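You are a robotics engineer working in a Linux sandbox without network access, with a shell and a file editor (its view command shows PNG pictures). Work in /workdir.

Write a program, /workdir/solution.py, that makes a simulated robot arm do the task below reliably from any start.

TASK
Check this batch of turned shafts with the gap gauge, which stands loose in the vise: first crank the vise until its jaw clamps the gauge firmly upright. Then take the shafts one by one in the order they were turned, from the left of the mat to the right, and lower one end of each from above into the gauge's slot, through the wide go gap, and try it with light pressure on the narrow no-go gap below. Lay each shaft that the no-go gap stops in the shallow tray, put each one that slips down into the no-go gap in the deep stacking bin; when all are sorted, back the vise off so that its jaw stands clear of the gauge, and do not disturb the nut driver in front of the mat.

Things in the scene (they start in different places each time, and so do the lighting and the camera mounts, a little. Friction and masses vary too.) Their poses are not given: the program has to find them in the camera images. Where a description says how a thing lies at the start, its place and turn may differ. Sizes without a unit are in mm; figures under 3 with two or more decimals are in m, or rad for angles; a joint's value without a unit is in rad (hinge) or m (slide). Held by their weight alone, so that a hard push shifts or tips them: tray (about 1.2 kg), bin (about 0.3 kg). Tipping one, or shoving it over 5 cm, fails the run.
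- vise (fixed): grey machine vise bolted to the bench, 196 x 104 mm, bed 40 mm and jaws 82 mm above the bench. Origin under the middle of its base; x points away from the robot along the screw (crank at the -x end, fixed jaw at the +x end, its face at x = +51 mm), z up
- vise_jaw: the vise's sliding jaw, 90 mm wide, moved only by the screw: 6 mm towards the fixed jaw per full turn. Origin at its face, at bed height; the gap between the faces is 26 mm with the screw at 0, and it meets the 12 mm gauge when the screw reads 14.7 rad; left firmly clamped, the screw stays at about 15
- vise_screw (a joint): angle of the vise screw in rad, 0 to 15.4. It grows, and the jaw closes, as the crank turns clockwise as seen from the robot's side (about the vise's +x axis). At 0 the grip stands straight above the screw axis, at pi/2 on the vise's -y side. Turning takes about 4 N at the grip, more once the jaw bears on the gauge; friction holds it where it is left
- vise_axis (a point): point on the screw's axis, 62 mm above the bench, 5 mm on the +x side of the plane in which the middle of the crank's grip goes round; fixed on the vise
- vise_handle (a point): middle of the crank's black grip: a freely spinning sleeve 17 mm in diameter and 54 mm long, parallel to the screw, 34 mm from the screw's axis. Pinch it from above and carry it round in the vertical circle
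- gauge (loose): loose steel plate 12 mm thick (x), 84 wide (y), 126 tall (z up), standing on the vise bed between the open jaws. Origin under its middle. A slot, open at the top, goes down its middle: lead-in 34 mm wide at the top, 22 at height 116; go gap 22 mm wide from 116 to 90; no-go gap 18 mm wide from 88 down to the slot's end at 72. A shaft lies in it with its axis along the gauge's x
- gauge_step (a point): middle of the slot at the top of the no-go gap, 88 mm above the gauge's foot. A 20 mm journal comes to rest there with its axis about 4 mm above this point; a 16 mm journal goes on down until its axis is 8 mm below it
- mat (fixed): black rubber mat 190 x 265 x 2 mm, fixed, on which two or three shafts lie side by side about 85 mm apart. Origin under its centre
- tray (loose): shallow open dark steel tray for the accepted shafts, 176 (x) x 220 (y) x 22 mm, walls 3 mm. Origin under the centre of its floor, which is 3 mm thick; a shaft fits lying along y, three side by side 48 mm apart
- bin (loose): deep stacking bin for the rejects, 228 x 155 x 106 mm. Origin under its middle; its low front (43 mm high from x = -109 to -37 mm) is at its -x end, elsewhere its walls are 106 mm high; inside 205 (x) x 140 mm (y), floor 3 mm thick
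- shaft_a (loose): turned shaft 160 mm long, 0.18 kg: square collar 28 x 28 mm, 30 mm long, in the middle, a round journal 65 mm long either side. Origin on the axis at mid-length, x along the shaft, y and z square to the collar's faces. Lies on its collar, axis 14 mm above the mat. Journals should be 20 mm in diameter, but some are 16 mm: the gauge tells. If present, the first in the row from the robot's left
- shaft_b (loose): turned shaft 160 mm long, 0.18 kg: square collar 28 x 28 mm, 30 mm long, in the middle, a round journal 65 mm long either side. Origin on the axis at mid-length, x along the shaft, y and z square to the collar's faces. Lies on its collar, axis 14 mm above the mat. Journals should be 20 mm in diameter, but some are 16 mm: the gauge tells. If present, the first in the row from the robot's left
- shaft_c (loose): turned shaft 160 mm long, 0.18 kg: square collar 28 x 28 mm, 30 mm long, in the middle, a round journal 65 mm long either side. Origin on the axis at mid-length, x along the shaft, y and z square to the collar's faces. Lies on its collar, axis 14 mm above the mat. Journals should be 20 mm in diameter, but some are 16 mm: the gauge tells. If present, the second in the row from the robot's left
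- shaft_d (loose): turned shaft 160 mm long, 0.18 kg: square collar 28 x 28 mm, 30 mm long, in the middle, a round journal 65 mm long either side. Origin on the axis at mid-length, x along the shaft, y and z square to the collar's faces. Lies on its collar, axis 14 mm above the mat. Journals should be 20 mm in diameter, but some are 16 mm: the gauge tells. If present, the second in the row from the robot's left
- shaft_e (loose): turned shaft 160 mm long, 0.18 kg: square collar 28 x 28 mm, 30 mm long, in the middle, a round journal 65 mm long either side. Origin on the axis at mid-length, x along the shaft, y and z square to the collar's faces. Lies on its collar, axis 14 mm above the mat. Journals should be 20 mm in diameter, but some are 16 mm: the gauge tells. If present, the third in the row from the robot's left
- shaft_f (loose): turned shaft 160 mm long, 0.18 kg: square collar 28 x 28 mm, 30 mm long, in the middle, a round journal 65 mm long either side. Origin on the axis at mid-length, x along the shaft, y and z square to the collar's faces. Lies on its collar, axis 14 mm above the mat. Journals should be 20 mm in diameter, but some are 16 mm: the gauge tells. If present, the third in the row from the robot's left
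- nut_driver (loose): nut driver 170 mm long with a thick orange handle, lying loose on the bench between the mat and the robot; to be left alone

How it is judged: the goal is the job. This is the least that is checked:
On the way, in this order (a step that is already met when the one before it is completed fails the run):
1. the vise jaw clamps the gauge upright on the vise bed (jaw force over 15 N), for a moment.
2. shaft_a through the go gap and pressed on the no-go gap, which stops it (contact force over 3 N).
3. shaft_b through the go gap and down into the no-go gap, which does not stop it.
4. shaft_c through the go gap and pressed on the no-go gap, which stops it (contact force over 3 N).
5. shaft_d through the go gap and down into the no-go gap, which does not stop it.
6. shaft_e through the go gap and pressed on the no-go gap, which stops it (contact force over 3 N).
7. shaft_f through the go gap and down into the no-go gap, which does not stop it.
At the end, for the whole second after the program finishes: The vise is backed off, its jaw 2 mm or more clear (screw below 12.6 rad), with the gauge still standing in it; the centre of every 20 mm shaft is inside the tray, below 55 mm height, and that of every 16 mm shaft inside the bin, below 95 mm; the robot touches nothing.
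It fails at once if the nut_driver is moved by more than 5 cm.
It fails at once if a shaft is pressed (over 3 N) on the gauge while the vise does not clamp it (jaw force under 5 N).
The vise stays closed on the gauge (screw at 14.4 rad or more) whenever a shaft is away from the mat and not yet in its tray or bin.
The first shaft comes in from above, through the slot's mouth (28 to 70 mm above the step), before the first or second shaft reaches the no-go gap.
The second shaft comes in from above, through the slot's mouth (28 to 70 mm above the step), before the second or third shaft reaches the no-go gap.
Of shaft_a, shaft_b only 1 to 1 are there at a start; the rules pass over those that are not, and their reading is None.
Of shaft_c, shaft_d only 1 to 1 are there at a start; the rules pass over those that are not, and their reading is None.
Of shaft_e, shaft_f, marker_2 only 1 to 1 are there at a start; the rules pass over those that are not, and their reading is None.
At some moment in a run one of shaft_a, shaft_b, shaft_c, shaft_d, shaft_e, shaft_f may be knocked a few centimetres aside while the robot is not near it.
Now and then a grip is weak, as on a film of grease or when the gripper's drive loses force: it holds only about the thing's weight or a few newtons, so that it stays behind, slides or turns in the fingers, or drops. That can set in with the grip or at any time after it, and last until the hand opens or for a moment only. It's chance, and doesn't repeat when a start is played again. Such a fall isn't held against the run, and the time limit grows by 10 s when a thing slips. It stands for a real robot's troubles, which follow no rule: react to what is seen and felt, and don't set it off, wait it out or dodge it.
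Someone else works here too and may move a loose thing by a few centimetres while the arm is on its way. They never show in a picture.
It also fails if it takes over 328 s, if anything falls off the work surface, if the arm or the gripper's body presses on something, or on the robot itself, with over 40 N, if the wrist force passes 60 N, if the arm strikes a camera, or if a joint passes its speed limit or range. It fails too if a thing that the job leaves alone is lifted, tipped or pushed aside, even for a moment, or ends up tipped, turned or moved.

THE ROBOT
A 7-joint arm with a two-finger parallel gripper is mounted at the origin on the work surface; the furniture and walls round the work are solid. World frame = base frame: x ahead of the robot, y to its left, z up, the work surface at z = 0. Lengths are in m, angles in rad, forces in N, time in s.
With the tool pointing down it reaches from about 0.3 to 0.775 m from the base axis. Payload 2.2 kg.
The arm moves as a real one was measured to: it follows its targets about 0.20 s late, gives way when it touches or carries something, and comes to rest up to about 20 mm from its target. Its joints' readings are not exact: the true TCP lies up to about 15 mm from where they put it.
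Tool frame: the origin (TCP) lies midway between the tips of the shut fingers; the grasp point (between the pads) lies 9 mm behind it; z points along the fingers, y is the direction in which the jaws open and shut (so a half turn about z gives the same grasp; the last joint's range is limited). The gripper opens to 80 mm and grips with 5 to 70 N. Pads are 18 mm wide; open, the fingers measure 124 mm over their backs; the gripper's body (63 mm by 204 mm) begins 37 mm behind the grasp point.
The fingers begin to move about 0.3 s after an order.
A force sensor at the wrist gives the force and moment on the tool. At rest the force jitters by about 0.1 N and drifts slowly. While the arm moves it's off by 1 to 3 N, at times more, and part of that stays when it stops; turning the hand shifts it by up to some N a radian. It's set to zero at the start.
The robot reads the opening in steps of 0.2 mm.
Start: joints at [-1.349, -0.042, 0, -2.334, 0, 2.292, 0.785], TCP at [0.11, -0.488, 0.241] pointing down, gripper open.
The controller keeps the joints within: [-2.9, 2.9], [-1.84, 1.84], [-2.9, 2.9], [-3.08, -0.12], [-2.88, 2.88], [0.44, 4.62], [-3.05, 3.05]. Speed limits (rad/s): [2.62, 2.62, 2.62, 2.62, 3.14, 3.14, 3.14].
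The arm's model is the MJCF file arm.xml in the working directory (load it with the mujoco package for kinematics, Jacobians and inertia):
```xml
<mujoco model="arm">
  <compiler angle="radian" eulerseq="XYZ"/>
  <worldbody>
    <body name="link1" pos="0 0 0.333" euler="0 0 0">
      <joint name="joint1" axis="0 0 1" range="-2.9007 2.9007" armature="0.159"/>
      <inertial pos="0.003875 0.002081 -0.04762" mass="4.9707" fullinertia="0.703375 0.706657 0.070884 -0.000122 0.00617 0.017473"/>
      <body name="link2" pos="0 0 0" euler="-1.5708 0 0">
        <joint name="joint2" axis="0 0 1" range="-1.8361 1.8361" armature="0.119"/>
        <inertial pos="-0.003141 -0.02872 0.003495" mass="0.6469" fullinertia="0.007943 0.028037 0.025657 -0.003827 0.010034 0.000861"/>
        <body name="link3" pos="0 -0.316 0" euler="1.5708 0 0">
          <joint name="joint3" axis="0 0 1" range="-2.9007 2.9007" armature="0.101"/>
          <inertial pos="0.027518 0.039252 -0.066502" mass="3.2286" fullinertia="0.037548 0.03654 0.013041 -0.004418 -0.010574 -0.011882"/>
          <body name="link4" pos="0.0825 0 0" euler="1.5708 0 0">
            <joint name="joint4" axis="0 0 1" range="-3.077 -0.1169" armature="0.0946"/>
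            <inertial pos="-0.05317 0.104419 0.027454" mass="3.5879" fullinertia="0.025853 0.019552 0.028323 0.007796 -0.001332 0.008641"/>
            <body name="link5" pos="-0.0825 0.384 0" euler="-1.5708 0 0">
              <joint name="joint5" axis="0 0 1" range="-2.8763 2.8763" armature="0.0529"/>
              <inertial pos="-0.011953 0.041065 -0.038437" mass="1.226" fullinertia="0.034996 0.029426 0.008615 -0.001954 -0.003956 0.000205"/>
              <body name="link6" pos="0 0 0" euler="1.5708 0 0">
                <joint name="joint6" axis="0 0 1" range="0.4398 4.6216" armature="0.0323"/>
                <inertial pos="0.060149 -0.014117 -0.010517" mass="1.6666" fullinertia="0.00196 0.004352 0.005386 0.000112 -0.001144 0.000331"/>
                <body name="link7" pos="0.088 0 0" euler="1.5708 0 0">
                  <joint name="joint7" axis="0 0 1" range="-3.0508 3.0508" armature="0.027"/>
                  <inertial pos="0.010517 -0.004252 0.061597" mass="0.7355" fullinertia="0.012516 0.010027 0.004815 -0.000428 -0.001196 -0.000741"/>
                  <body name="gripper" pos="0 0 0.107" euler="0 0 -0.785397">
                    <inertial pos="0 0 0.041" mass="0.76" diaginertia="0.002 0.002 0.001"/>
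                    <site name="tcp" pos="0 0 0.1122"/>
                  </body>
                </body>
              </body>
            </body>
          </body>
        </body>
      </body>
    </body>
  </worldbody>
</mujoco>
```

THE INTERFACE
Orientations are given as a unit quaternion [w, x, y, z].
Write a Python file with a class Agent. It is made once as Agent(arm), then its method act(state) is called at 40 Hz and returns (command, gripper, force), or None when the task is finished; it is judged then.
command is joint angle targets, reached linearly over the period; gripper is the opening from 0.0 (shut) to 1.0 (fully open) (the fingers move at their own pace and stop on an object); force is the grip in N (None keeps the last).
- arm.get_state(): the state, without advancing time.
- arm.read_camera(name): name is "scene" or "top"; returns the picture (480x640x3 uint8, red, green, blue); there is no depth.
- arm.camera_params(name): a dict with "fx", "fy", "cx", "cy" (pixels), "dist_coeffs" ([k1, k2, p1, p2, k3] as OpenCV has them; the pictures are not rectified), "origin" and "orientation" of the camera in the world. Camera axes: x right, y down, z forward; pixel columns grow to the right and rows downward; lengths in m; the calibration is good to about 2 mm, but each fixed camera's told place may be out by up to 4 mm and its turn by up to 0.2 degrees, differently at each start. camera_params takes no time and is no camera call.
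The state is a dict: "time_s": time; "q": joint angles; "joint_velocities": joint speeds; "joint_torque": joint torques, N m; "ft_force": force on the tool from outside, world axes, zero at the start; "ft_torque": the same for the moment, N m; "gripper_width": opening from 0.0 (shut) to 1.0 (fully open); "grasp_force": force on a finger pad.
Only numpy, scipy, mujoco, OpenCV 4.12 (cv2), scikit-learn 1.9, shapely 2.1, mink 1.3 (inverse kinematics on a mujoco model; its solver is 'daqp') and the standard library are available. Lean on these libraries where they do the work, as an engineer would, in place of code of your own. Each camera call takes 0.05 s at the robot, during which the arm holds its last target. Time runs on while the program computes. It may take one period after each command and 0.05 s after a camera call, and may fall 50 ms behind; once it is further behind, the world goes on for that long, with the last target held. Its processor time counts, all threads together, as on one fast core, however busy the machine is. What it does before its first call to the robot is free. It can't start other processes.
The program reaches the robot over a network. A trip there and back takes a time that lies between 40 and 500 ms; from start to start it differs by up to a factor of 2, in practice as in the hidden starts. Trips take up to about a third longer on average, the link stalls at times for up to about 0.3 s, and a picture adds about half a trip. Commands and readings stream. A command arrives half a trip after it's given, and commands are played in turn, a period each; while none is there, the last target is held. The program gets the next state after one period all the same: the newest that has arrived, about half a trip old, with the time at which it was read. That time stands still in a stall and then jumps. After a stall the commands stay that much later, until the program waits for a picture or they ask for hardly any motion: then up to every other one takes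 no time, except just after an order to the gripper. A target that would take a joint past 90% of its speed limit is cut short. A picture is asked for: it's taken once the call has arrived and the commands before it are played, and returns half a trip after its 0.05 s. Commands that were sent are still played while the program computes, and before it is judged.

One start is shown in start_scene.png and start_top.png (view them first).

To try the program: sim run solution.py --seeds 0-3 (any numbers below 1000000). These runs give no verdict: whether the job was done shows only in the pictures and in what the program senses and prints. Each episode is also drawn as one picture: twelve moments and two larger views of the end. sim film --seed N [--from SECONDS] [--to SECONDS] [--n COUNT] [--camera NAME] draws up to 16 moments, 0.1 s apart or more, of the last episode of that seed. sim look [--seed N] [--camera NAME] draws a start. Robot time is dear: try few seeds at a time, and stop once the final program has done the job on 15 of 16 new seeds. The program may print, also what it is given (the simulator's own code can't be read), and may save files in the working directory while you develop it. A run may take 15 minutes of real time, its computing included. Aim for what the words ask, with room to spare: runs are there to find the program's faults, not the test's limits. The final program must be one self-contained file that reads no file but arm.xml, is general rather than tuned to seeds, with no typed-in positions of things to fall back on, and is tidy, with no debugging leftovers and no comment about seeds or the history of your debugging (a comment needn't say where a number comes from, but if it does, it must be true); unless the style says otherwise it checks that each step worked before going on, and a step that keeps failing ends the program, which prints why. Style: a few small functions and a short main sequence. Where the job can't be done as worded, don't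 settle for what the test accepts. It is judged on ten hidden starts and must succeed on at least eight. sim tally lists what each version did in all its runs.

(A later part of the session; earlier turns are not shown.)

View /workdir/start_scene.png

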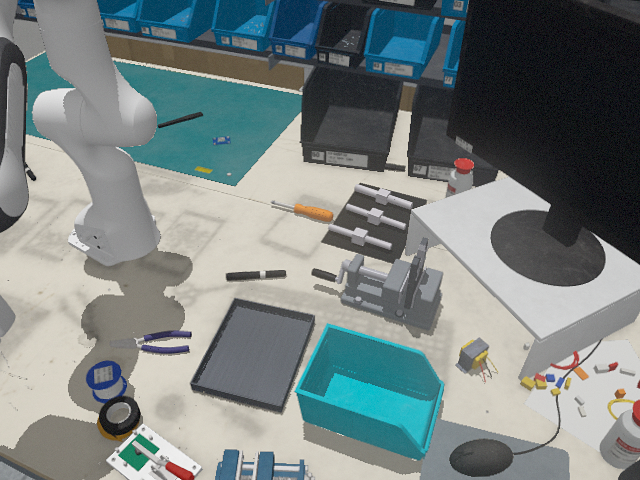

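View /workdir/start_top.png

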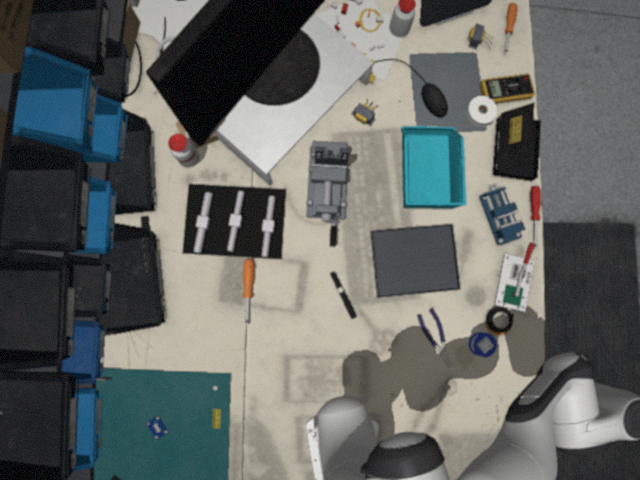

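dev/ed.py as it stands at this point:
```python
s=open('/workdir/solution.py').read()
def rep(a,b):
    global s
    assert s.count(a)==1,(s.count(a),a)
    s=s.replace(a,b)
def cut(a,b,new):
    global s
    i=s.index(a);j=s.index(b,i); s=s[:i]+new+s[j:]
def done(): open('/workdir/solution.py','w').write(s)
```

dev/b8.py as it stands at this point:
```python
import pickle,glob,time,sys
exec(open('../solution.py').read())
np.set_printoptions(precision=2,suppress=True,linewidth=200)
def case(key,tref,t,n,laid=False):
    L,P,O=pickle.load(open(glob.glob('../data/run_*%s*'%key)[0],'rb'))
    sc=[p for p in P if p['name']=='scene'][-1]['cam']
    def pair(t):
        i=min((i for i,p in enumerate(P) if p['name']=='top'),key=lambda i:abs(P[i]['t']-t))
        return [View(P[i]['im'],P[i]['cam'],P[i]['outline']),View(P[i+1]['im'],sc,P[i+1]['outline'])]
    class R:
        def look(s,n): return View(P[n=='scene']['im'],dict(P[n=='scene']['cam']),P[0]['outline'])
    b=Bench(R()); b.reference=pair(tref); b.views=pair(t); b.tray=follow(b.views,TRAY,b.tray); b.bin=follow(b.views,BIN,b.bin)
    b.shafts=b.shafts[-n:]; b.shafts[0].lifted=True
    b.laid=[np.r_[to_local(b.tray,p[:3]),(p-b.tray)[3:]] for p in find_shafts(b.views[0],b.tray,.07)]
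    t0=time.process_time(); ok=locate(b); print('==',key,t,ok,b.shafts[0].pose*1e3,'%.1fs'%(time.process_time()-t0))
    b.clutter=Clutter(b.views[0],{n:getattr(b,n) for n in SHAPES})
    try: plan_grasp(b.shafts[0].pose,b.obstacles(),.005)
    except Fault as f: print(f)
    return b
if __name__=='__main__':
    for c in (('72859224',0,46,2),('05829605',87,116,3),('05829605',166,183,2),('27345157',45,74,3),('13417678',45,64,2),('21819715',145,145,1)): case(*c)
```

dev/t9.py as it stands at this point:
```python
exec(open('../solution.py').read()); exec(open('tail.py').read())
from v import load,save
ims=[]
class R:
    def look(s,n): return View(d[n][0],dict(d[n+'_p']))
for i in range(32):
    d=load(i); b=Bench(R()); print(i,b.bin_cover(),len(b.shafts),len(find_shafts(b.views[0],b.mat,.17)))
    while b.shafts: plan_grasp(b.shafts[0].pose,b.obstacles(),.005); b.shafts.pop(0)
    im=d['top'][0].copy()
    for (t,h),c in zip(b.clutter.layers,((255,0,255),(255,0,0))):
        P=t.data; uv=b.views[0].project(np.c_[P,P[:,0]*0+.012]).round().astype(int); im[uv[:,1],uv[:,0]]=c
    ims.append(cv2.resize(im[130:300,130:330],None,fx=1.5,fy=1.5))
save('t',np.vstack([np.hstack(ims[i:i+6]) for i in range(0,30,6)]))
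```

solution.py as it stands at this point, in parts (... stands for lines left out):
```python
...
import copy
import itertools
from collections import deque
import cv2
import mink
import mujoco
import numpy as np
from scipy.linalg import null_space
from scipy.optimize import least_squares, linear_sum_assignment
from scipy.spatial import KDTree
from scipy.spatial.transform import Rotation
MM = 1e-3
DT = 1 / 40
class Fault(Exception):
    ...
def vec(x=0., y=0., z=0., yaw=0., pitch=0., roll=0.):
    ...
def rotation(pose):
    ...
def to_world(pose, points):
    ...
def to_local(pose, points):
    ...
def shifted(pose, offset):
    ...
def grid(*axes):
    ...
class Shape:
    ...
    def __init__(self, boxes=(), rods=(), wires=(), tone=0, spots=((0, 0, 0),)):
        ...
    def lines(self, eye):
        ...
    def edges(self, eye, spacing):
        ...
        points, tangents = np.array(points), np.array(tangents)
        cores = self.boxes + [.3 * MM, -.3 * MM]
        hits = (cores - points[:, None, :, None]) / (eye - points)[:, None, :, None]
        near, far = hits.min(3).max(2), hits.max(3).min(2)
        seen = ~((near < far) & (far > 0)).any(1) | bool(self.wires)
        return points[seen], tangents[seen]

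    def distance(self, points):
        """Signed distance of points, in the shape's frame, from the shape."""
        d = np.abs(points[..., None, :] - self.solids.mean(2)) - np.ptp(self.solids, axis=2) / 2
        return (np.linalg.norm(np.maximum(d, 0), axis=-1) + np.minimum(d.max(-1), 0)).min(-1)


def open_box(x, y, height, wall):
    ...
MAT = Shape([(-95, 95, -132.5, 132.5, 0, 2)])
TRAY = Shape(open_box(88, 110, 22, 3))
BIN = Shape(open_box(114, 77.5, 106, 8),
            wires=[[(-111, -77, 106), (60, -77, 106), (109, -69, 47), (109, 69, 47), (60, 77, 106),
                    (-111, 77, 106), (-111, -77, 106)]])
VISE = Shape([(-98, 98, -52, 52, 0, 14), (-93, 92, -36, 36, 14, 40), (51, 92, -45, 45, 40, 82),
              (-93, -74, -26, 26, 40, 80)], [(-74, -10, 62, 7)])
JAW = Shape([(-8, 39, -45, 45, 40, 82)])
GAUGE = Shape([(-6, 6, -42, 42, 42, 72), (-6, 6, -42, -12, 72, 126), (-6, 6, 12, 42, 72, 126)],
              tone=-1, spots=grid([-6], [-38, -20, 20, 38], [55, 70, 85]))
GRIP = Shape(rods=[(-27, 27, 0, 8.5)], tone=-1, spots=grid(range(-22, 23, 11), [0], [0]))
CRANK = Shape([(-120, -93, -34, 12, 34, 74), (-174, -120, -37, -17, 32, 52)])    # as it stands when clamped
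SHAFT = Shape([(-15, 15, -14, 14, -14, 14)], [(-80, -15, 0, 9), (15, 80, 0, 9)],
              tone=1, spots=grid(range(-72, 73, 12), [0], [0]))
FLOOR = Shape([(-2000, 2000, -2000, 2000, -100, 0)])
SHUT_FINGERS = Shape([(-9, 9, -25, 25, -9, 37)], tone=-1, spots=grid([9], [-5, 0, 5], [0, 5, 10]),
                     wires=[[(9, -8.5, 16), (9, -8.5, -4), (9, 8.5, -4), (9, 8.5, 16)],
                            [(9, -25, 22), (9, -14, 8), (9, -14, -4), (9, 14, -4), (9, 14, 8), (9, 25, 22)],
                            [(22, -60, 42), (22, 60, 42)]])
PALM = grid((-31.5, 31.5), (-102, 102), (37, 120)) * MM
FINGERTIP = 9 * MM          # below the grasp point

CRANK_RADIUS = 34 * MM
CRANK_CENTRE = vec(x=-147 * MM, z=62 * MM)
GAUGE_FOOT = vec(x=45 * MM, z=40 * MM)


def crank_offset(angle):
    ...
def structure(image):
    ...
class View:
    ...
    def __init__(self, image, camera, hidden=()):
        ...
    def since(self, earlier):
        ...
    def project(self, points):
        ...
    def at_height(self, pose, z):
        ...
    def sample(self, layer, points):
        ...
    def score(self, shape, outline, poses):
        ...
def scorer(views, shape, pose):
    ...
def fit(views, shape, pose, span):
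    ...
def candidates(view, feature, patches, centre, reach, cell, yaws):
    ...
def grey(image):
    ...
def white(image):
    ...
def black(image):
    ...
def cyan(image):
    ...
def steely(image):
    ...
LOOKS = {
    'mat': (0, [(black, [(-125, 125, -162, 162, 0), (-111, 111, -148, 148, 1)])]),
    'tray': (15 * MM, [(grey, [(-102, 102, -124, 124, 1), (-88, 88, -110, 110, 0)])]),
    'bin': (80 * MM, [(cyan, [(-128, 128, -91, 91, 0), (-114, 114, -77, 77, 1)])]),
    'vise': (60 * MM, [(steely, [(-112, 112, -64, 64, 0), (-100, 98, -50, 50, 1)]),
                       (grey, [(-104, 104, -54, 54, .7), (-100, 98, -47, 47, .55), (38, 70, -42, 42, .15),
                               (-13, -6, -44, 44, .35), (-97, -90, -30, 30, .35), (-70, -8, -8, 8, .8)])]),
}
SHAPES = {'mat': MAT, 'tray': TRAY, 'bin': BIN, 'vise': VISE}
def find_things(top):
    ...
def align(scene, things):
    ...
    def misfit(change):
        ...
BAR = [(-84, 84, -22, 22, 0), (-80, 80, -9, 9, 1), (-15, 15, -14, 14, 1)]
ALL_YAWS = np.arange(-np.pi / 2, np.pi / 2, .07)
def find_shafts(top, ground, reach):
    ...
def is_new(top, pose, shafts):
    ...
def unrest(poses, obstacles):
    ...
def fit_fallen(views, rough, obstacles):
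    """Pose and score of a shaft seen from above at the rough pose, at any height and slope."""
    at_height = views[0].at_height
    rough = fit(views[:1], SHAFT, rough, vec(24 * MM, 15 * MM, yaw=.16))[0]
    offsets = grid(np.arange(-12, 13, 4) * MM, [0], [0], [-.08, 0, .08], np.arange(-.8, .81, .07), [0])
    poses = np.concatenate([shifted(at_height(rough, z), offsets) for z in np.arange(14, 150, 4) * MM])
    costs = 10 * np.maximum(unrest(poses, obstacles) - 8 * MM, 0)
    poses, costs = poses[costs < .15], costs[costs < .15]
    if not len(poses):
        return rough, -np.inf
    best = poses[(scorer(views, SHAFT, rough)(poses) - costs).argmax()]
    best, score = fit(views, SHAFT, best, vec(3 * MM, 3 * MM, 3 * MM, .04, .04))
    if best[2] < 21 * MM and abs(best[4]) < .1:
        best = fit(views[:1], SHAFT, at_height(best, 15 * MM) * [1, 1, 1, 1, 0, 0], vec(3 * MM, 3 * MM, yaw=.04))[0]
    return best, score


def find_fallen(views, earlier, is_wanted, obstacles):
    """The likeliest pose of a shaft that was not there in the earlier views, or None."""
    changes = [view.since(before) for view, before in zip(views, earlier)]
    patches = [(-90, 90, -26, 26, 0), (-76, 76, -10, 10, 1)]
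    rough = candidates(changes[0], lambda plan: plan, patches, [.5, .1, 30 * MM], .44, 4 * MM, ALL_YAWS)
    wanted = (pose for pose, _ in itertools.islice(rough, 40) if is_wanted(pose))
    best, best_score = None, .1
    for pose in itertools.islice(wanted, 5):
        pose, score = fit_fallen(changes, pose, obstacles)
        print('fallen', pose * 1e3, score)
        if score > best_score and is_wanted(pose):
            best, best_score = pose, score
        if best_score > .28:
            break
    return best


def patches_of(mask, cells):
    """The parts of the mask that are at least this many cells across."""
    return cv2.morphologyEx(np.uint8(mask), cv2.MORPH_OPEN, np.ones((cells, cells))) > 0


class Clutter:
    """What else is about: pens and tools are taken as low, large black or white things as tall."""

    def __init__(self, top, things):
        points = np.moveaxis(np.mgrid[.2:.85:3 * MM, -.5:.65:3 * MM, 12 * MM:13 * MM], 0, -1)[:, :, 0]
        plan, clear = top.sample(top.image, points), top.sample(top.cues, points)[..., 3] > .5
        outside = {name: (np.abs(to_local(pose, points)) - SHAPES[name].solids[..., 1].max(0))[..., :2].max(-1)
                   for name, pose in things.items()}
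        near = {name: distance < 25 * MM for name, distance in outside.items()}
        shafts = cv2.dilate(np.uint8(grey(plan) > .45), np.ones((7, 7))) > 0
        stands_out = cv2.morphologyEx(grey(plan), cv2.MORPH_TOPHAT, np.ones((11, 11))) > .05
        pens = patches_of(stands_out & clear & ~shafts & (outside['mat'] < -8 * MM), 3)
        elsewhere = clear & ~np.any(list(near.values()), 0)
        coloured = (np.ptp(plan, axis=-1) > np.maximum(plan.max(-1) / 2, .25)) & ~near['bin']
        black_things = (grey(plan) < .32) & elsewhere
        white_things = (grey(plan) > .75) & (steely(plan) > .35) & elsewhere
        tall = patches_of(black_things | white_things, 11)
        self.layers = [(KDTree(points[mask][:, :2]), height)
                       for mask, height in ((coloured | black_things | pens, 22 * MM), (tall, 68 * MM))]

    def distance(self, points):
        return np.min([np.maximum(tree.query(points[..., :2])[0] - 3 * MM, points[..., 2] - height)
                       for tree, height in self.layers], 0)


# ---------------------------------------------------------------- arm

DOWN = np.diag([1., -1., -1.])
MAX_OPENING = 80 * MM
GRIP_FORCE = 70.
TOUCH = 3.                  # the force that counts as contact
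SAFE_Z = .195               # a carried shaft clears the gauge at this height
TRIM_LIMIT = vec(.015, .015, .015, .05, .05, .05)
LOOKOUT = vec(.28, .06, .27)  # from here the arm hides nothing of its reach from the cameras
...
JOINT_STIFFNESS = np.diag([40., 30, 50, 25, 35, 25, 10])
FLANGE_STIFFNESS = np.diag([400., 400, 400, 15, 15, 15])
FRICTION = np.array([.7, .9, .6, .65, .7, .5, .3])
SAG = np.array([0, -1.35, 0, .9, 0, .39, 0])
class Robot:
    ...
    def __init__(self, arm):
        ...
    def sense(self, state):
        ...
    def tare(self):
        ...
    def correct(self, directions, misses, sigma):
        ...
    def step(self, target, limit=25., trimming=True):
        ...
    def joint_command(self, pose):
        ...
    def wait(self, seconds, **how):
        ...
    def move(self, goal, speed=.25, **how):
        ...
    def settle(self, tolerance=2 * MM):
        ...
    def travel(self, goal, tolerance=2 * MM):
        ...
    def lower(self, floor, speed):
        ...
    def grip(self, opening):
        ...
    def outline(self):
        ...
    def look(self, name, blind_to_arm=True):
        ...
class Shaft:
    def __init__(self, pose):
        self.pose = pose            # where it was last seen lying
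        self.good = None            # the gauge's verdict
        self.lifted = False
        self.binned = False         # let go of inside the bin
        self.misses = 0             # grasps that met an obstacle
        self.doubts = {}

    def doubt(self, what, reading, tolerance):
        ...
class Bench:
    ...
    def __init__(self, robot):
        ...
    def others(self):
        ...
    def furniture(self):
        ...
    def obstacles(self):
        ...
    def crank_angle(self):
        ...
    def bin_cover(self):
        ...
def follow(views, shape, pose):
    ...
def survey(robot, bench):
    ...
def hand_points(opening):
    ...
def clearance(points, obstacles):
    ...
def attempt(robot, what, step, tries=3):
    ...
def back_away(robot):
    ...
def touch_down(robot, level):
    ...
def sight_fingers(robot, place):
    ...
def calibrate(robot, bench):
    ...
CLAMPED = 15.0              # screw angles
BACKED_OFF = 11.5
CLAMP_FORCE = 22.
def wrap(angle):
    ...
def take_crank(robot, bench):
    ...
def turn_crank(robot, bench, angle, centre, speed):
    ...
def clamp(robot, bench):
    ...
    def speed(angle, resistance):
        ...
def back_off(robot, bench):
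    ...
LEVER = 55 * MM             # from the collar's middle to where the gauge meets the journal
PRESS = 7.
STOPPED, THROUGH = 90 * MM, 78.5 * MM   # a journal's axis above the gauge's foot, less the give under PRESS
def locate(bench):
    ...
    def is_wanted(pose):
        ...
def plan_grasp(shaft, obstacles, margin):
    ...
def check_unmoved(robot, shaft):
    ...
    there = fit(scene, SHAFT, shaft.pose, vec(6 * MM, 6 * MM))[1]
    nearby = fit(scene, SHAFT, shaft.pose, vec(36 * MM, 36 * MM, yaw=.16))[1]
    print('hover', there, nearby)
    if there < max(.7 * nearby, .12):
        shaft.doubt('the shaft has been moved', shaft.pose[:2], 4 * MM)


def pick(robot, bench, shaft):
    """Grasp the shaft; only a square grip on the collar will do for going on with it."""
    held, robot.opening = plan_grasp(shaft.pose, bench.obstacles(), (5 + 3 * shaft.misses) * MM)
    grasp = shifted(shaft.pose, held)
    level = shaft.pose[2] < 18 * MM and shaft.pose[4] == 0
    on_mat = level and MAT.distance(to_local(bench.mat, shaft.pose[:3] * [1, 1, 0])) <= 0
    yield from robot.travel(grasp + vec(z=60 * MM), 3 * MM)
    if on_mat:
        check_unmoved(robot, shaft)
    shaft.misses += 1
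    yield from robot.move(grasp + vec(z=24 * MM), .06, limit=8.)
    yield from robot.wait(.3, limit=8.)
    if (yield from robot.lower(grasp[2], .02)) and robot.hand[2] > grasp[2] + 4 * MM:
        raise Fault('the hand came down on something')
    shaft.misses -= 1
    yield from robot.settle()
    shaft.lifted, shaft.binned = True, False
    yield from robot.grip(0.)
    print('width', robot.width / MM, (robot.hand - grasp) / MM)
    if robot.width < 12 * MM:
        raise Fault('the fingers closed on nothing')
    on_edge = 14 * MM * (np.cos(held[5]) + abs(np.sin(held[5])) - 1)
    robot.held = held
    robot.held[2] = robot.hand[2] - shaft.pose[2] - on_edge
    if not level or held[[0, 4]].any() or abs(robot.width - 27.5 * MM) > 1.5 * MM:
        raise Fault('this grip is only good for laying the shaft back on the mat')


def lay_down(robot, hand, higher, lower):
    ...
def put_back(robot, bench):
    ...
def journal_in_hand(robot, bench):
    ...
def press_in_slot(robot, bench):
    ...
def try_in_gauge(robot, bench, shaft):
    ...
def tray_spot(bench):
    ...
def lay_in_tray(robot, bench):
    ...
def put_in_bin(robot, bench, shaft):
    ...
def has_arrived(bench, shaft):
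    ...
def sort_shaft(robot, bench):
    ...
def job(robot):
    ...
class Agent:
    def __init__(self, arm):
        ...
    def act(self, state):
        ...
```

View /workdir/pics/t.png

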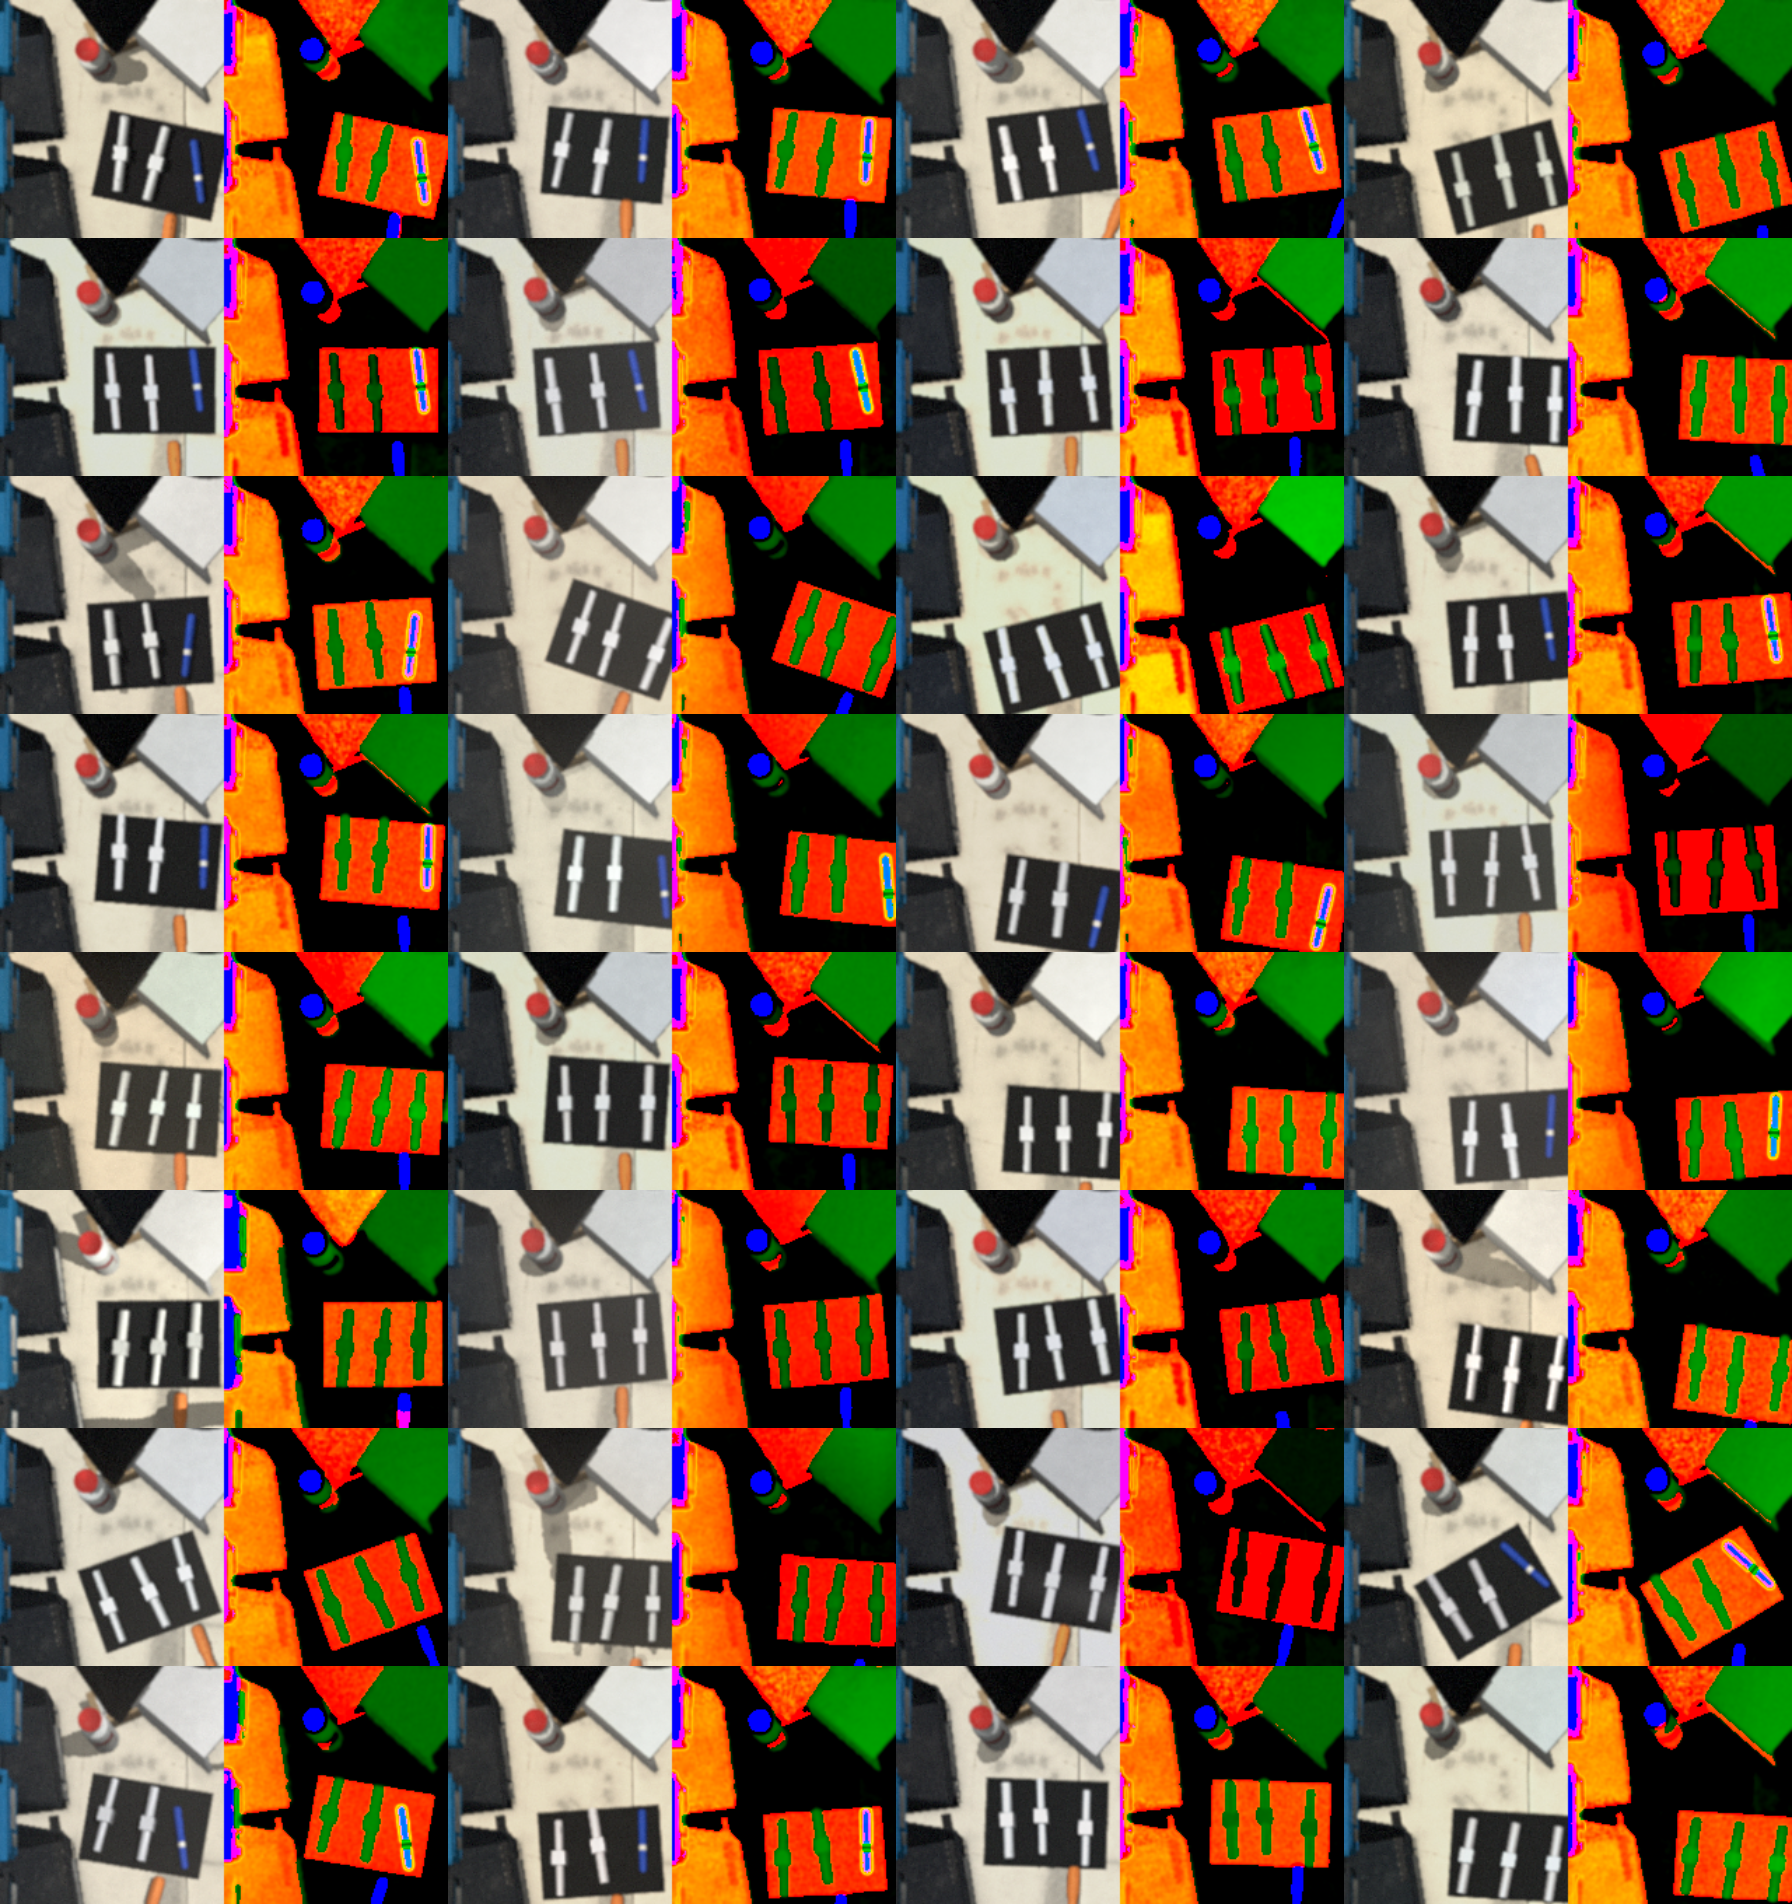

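```bash
cd /workdir/dev && python - <<'E'
import sys; sys.path.insert(0,'..')
import pickle,glob
from solution import *
np.set_printoptions(precision=1,suppress=True,linewidth=200)
def at(key,t0,t1,zs=None):
    L,P,O=pickle.load(open(glob.glob('../data/run_*%s*'%key)[0],'rb')); T=np.array([l['time_s'] for l in L])
    a,b=L[np.searchsorted(T,t0)],L[np.searchsorted(T,t1)]
    F,M=b['ft_force']-a['ft_force'],b['ft_torque']-a['ft_torque']; R=rotation(b['hand']); f,m=F@R,M@R
    r=np.cross(f,m)/(f@f); print(key[-4:],b['hand']*1e3,f,'closest',r*1e3,*[(r+f*(z-r[2])/f[2])*1e3 for z in (-.066,.037)])
at('1799227334246538710',189,198.5)
for t0,t1 in((52.3,54.55),(99,101.7),(131.8,134.15)): at('1799227713073802349',t0,t1)
for t0,t1 in((56.5,59.7),(72.5,75.85),(198,201)): at('1799227744821814177',t0,t1)
E
```

```text
8710 [  681.     53.5   148.7 -1540.6    41.3    -1. ] [-24.1  -4.9   1.7] closest [ -11.4  -10.3 -195.5] [-1889.8  -392.9   -66. ] [-3383.8  -697.3    37. ]
2349 [ 631.6  399.2   76.4 -639.9    3.2   -2.6] [-1.1 -2.4 -0.7] closest [ -1.8  17.4 -52.9] [-20.4 -24.2 -66. ] [126.1 303.7  37. ]
2349 [ 633.7  400.    74.1 -638.1   -2.9    8.2] [-1.2 -1.9 11.4] closest [-12.6   7.8  -0. ] [ -5.7  18.6 -66. ] [-16.4   1.7  37. ]
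2349 [ 633.4  400.6   74.  -639.    -0.3    8.8] [-0.3 -4.5 13.1] closest [-11.2   3.2   0.8] [ -9.5  26.2 -66. ] [-12.   -9.1  37. ]
4177 [486.7 422.1  30.1  63.   -3.4   3.2] [-1.2 -0.5  3.9] closest [-30.   52.9  -3. ] [-10.4  60.6 -66. ] [-42.5  48.1  37. ]
4177 [486.5 421.7  30.2  62.9  -3.2   2.8] [-1. -1.  3.] closest [-35.6  50.2   5. ] [-12.1  74.  -66. ] [-46.2  39.5  37. ]
4177 [503.2 418.9  28.8  24.8  -5.1   4.3] [ 0.  -0.1  4.1] closest [-17.6  59.    1.2] [-17.9  60.3 -66. ] [-17.4  58.3  37. ]
```

```bash
cd /workdir/dev && python - <<'E'
from ed import *
cut("class Clutter:","    def distance(self, points):\n        return np.min([np.maximum(tree",'''class Clutter:
    """What else is about, by its looks: low pens and tools, black storage boxes, and tall things."""

    def __init__(self, top, things):
        points = np.moveaxis(np.mgrid[.2:.85:3 * MM, -.5:.65:3 * MM, 12 * MM:13 * MM], 0, -1)[:, :, 0]
        plan, clear = top.sample(top.image, points), top.sample(top.cues, points)[..., 3] > .5
        smooth = cv2.GaussianBlur(plan, (0, 0), 1)
        outside = {name: (np.abs(to_local(pose, points)) - SHAPES[name].solids[..., 1].max(0))[..., :2].max(-1)
                   for name, pose in things.items()}
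        elsewhere = clear & (np.min(list(outside.values()), 0) > 25 * MM)
        shafts = cv2.dilate(np.uint8(grey(plan) > .45), np.ones((7, 7))) > 0
        stands_out = cv2.morphologyEx(grey(plan), cv2.MORPH_TOPHAT, np.ones((11, 11))) > .05
        on_mat = patches_of(stands_out & clear & ~shafts & (outside['mat'] < -8 * MM), 3)
        coloured = (np.ptp(plan, axis=-1) > np.maximum(plan.max(-1) / 2, .25)) & (outside['bin'] > 25 * MM)
        dark = (grey(smooth) < .4) & elsewhere
        pale = (grey(smooth) > .5) & (steely(smooth) > .15)
        tops = points[patches_of((coloured | pale) & elsewhere, 11)]
        tops += (top.eye - tops) * (115 * MM - tops[:, 2:]) / (top.eye[2] - tops[:, 2:])
        layers = (points[on_mat | coloured | dark], 22), (points[patches_of(dark, 11)], 68), (tops, 115)
        self.layers = [(KDTree(spots[:, :2]), height * MM) for spots, height in layers]

''')
cut("    best, score = fit(views, SHAFT, best,","def find_fallen",'''    best, score = fit(views, SHAFT, best, vec(3 * MM, 3 * MM, 3 * MM, .04, .04))
    if best[2] < 26 * MM and abs(best[4]) < .15:
        level = fit(views[:1], SHAFT, at_height(best, 15 * MM) * [1, 1, 1, 1, 0, 0], vec(3 * MM, 3 * MM, yaw=.04))[0]
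        if scorer(views, SHAFT, level)(level[None])[0] > score - .05:
            best = level
    return best, score


''')
rep("        self.misses = 0             # grasps that met an obstacle\n","        self.bumps = []             # unseen obstacles that the hand has met on its way down to it\n")
rep("def pick(robot, bench, shaft):",'''def reach_down(robot, shaft, grasp):
    """Lower the open hand to the grasp. If it is held up, remember under which side of its body."""
    free = robot.state['ft_torque']
    try:
        yield from robot.move(grasp + vec(z=24 * MM), .06, limit=6.)
        yield from robot.wait(.3, limit=6.)
        if (yield from robot.lower(grasp[2], .02)) and robot.hand[2] > grasp[2] + 4 * MM:
            raise Fault('the hand came down on something')
    except Fault:
        moment = robot.state['ft_torque'] - free + np.cross([0, 0, SENSOR_TO_PALM], robot.force)
        side = np.sign(moment @ rotation(grasp)[:, 0])
        shaft.bumps.append((PALM_END, shifted(robot.hand, vec(y=side * 83 * MM))))
        raise
    shaft.bumps = []
    yield from robot.settle()


def pick(robot, bench, shaft):''')
cut("    shaft.misses += 1","    shaft.lifted, shaft.binned = True","    yield from reach_down(robot, shaft, grasp)\n")
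rep("plan_grasp(shaft.pose, bench.obstacles(), (5 + 3 * shaft.misses) * MM)","plan_grasp(shaft.pose, bench.obstacles() + shaft.bumps, (5 + 3 * len(shaft.bumps)) * MM)")
rep("FINGERTIP = 9 * MM          # below the grasp point\n","""PALM_END = Shape([(-32, 32, -19, 19, -100, 37)])    # the space under one end of the gripper's body
SENSOR_TO_PALM = 173 * MM
FINGERTIP = 9 * MM          # below the grasp point
""")
done()
E
sed -i 's/((255,0,255),(255,0,0))/((255,0,255),(255,0,0),(0,200,0))/; s/cv2.resize(im\[130:300,130:330\],None,fx=1.5,fy=1.5)/im[90:350,130:500]/; s/ims\[i:i+6\]) for i in range(0,30,6)/ims[i:i+5]) for i in range(0,30,5)/' t9.py; python t9.py | grep -v "0. 0. 0. 0. 0. 0.\|DIAM" | cut -c1-150 | grep -B1 grasp | grep -v "^--"
python - <<'E'
from b8 import *
for c in (('1799227713073802349',0,45,2),('1799227744821814177',0,50,3),('1799227698844885211',0,68,2)):
    b=case(*c)
    if c[3]==3: plan_grasp(b.shafts[2].pose,b.furniture()+[(b.clutter,vec())],.005)
E
```

View /workdir/pics/t.png

```text
   0.0 2 0.000 2 2
   0.0 grasp [500.16 403.97  16.   221.2    0.     0.  ] 5.622 [  0.  -4.   0.   0.   0. 120.] 0.048
   0.0 3 0.000 3 3
   0.0 grasp [443.92 394.24  16.   227.2    0.     0.  ] 5.204 [ 0. -4.  0.  0.  0.  0.] 0.048
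   0.0 4 0.000 2 2
   0.0 grasp [520.89 407.34  16.   105.2    0.     0.  ] 6.445 [  0.  -4.   0.   0.   0. 120.] 0.048
   0.0 5 0.000 2 2
   0.0 grasp [512.36 423.19  16.   165.2    0.     0.  ] 6.784 [ 52.   0.   5.   0.   0. 250.] 0.038
   0.0 6 0.000 3 3
   0.0 grasp [510.62 407.99  16.   133.2    0.     0.  ] 5.948 [  0.  -4.   5.   0.   0. 250.] 0.048
   0.0 8 0.004 2 2
   0.0 grasp [482.83 409.57  16.   109.2    0.     0.  ] 9.583 [-52.   0.   5.   0.   0. 250.] 0.038
   0.0 10 0.000 3 3
   0.0 grasp [445.11 409.07  16.   205.2    0.     0.  ] 8.871 [ 52.   0.   5.   0.   0. 250.] 0.038
   0.0 15 0.000 3 3
   0.0 grasp [520.84 423.45  16.    63.2    0.     0.  ] 6.615 [ 52.   0.   5.   0.   0. 250.] 0.038
   0.0 16 0.000 3 3
   0.0 grasp [508.8 233.9  16.  -90.8   0.    0. ] 5.195 [ -52.    4.    5.    0.    0. -250.] 0.038
   0.0 21 0.000 3 3
   0.0 grasp [509.28 413.29  16.    83.2    0.     0.  ] 6.630 [35. -4.  0.  0.  0.  0.] 0.038
   0.0 24 0.036 3 3
   0.0 grasp [467.75 415.87  16.   375.2    0.     0.  ] 8.510 [ 52.   0.   5.   0.   0. 250.] 0.038
   0.0 27 0.000 2 2
   0.0 grasp [464.55 424.15  16.   565.2    0.     0.  ] 6.663 [ 35.   0.   5.   0.   0. 250.] 0.038
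   0.0 28 0.000 2 2
   0.0 grasp [ 529.52  422.61   16.   -248.8     0.      0.  ] 5.075 [70.  0.  0.  0.  0.  0.] 0.038
   0.0 29 0.000 2 2
   0.0 grasp [438.16 411.55  16.    27.2    0.     0.  ] 7.524 [-35.   0.   5.   0.   0. 250.] 0.038
   0.0 30 0.000 3 3
   0.0 grasp [519.83 410.92  16.    47.2    0.     0.  ] 6.888 [  0.  -4.   0.   0.   0. 120.] 0.048
   0.0 31 0.000 3 3
   0.0 grasp [ 442.72  386.51   16.   -158.8     0.      0.  ] 5.958 [  0.   0.   0.   0.   0. 120.] 0.048
fallen [ 633.46  400.76   15.   -610.8     0.      0.  ] 0.2454977476628588
fallen [ 633.41  400.74   15.   -606.8     0.      0.  ] 0.24572259762477874
fallen [ 633.4   400.61   15.   -608.8     0.      0.  ] 0.24943087851624512
fallen [ 674.54  -51.4   122.55 1477.2   562.      0.  ] 0.02780016460339451
fallen [ 678.28   -2.2   112.29 1397.2   308.      0.  ] -0.0005246514042140001
== 1799227713073802349 45 True [ 633.4   400.61   15.   -608.8     0.      0.  ] 5.4s
grasp [ 633.4   400.61   15.   -608.8     0.      0.  ] 5.20010207738235 [-35.  -4.   5.   0.   0. 120.] 0.038000000000000006
fallen [  578.45   220.25    15.   -1352.8      0.       0.  ] 0.3990277449510712
== 1799227744821814177 50 True [520.84 423.45  16.    63.2    0.     0.  ] 2.1s
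grasp [520.84 423.45  16.    63.2    0.     0.  ] 6.614555759332513 [ 52.   0.   5.   0.   0. 250.] 0.038000000000000006
grasp [  578.45   220.25    15.   -1352.8      0.       0.  ] 9.756357110306382 [-70.   0.   0.   0.   0.   0.] 0.038000000000000006
fallen [  310.11  -232.58    15.   -1504.8      0.       0.  ] 0.1241699222671612
fallen [ 527.9   474.07   15.   -168.8     0.      0.  ] 0.4201537864654176
== 1799227698844885211 68 True [ 527.9   474.07   15.   -168.8     0.      0.  ] 3.0s
grasp [ 527.9   474.07   15.   -168.8     0.      0.  ] 4.178420914092359 [ 70.  -4.   5.   0.   0. 250.] 0.038000000000000006
```

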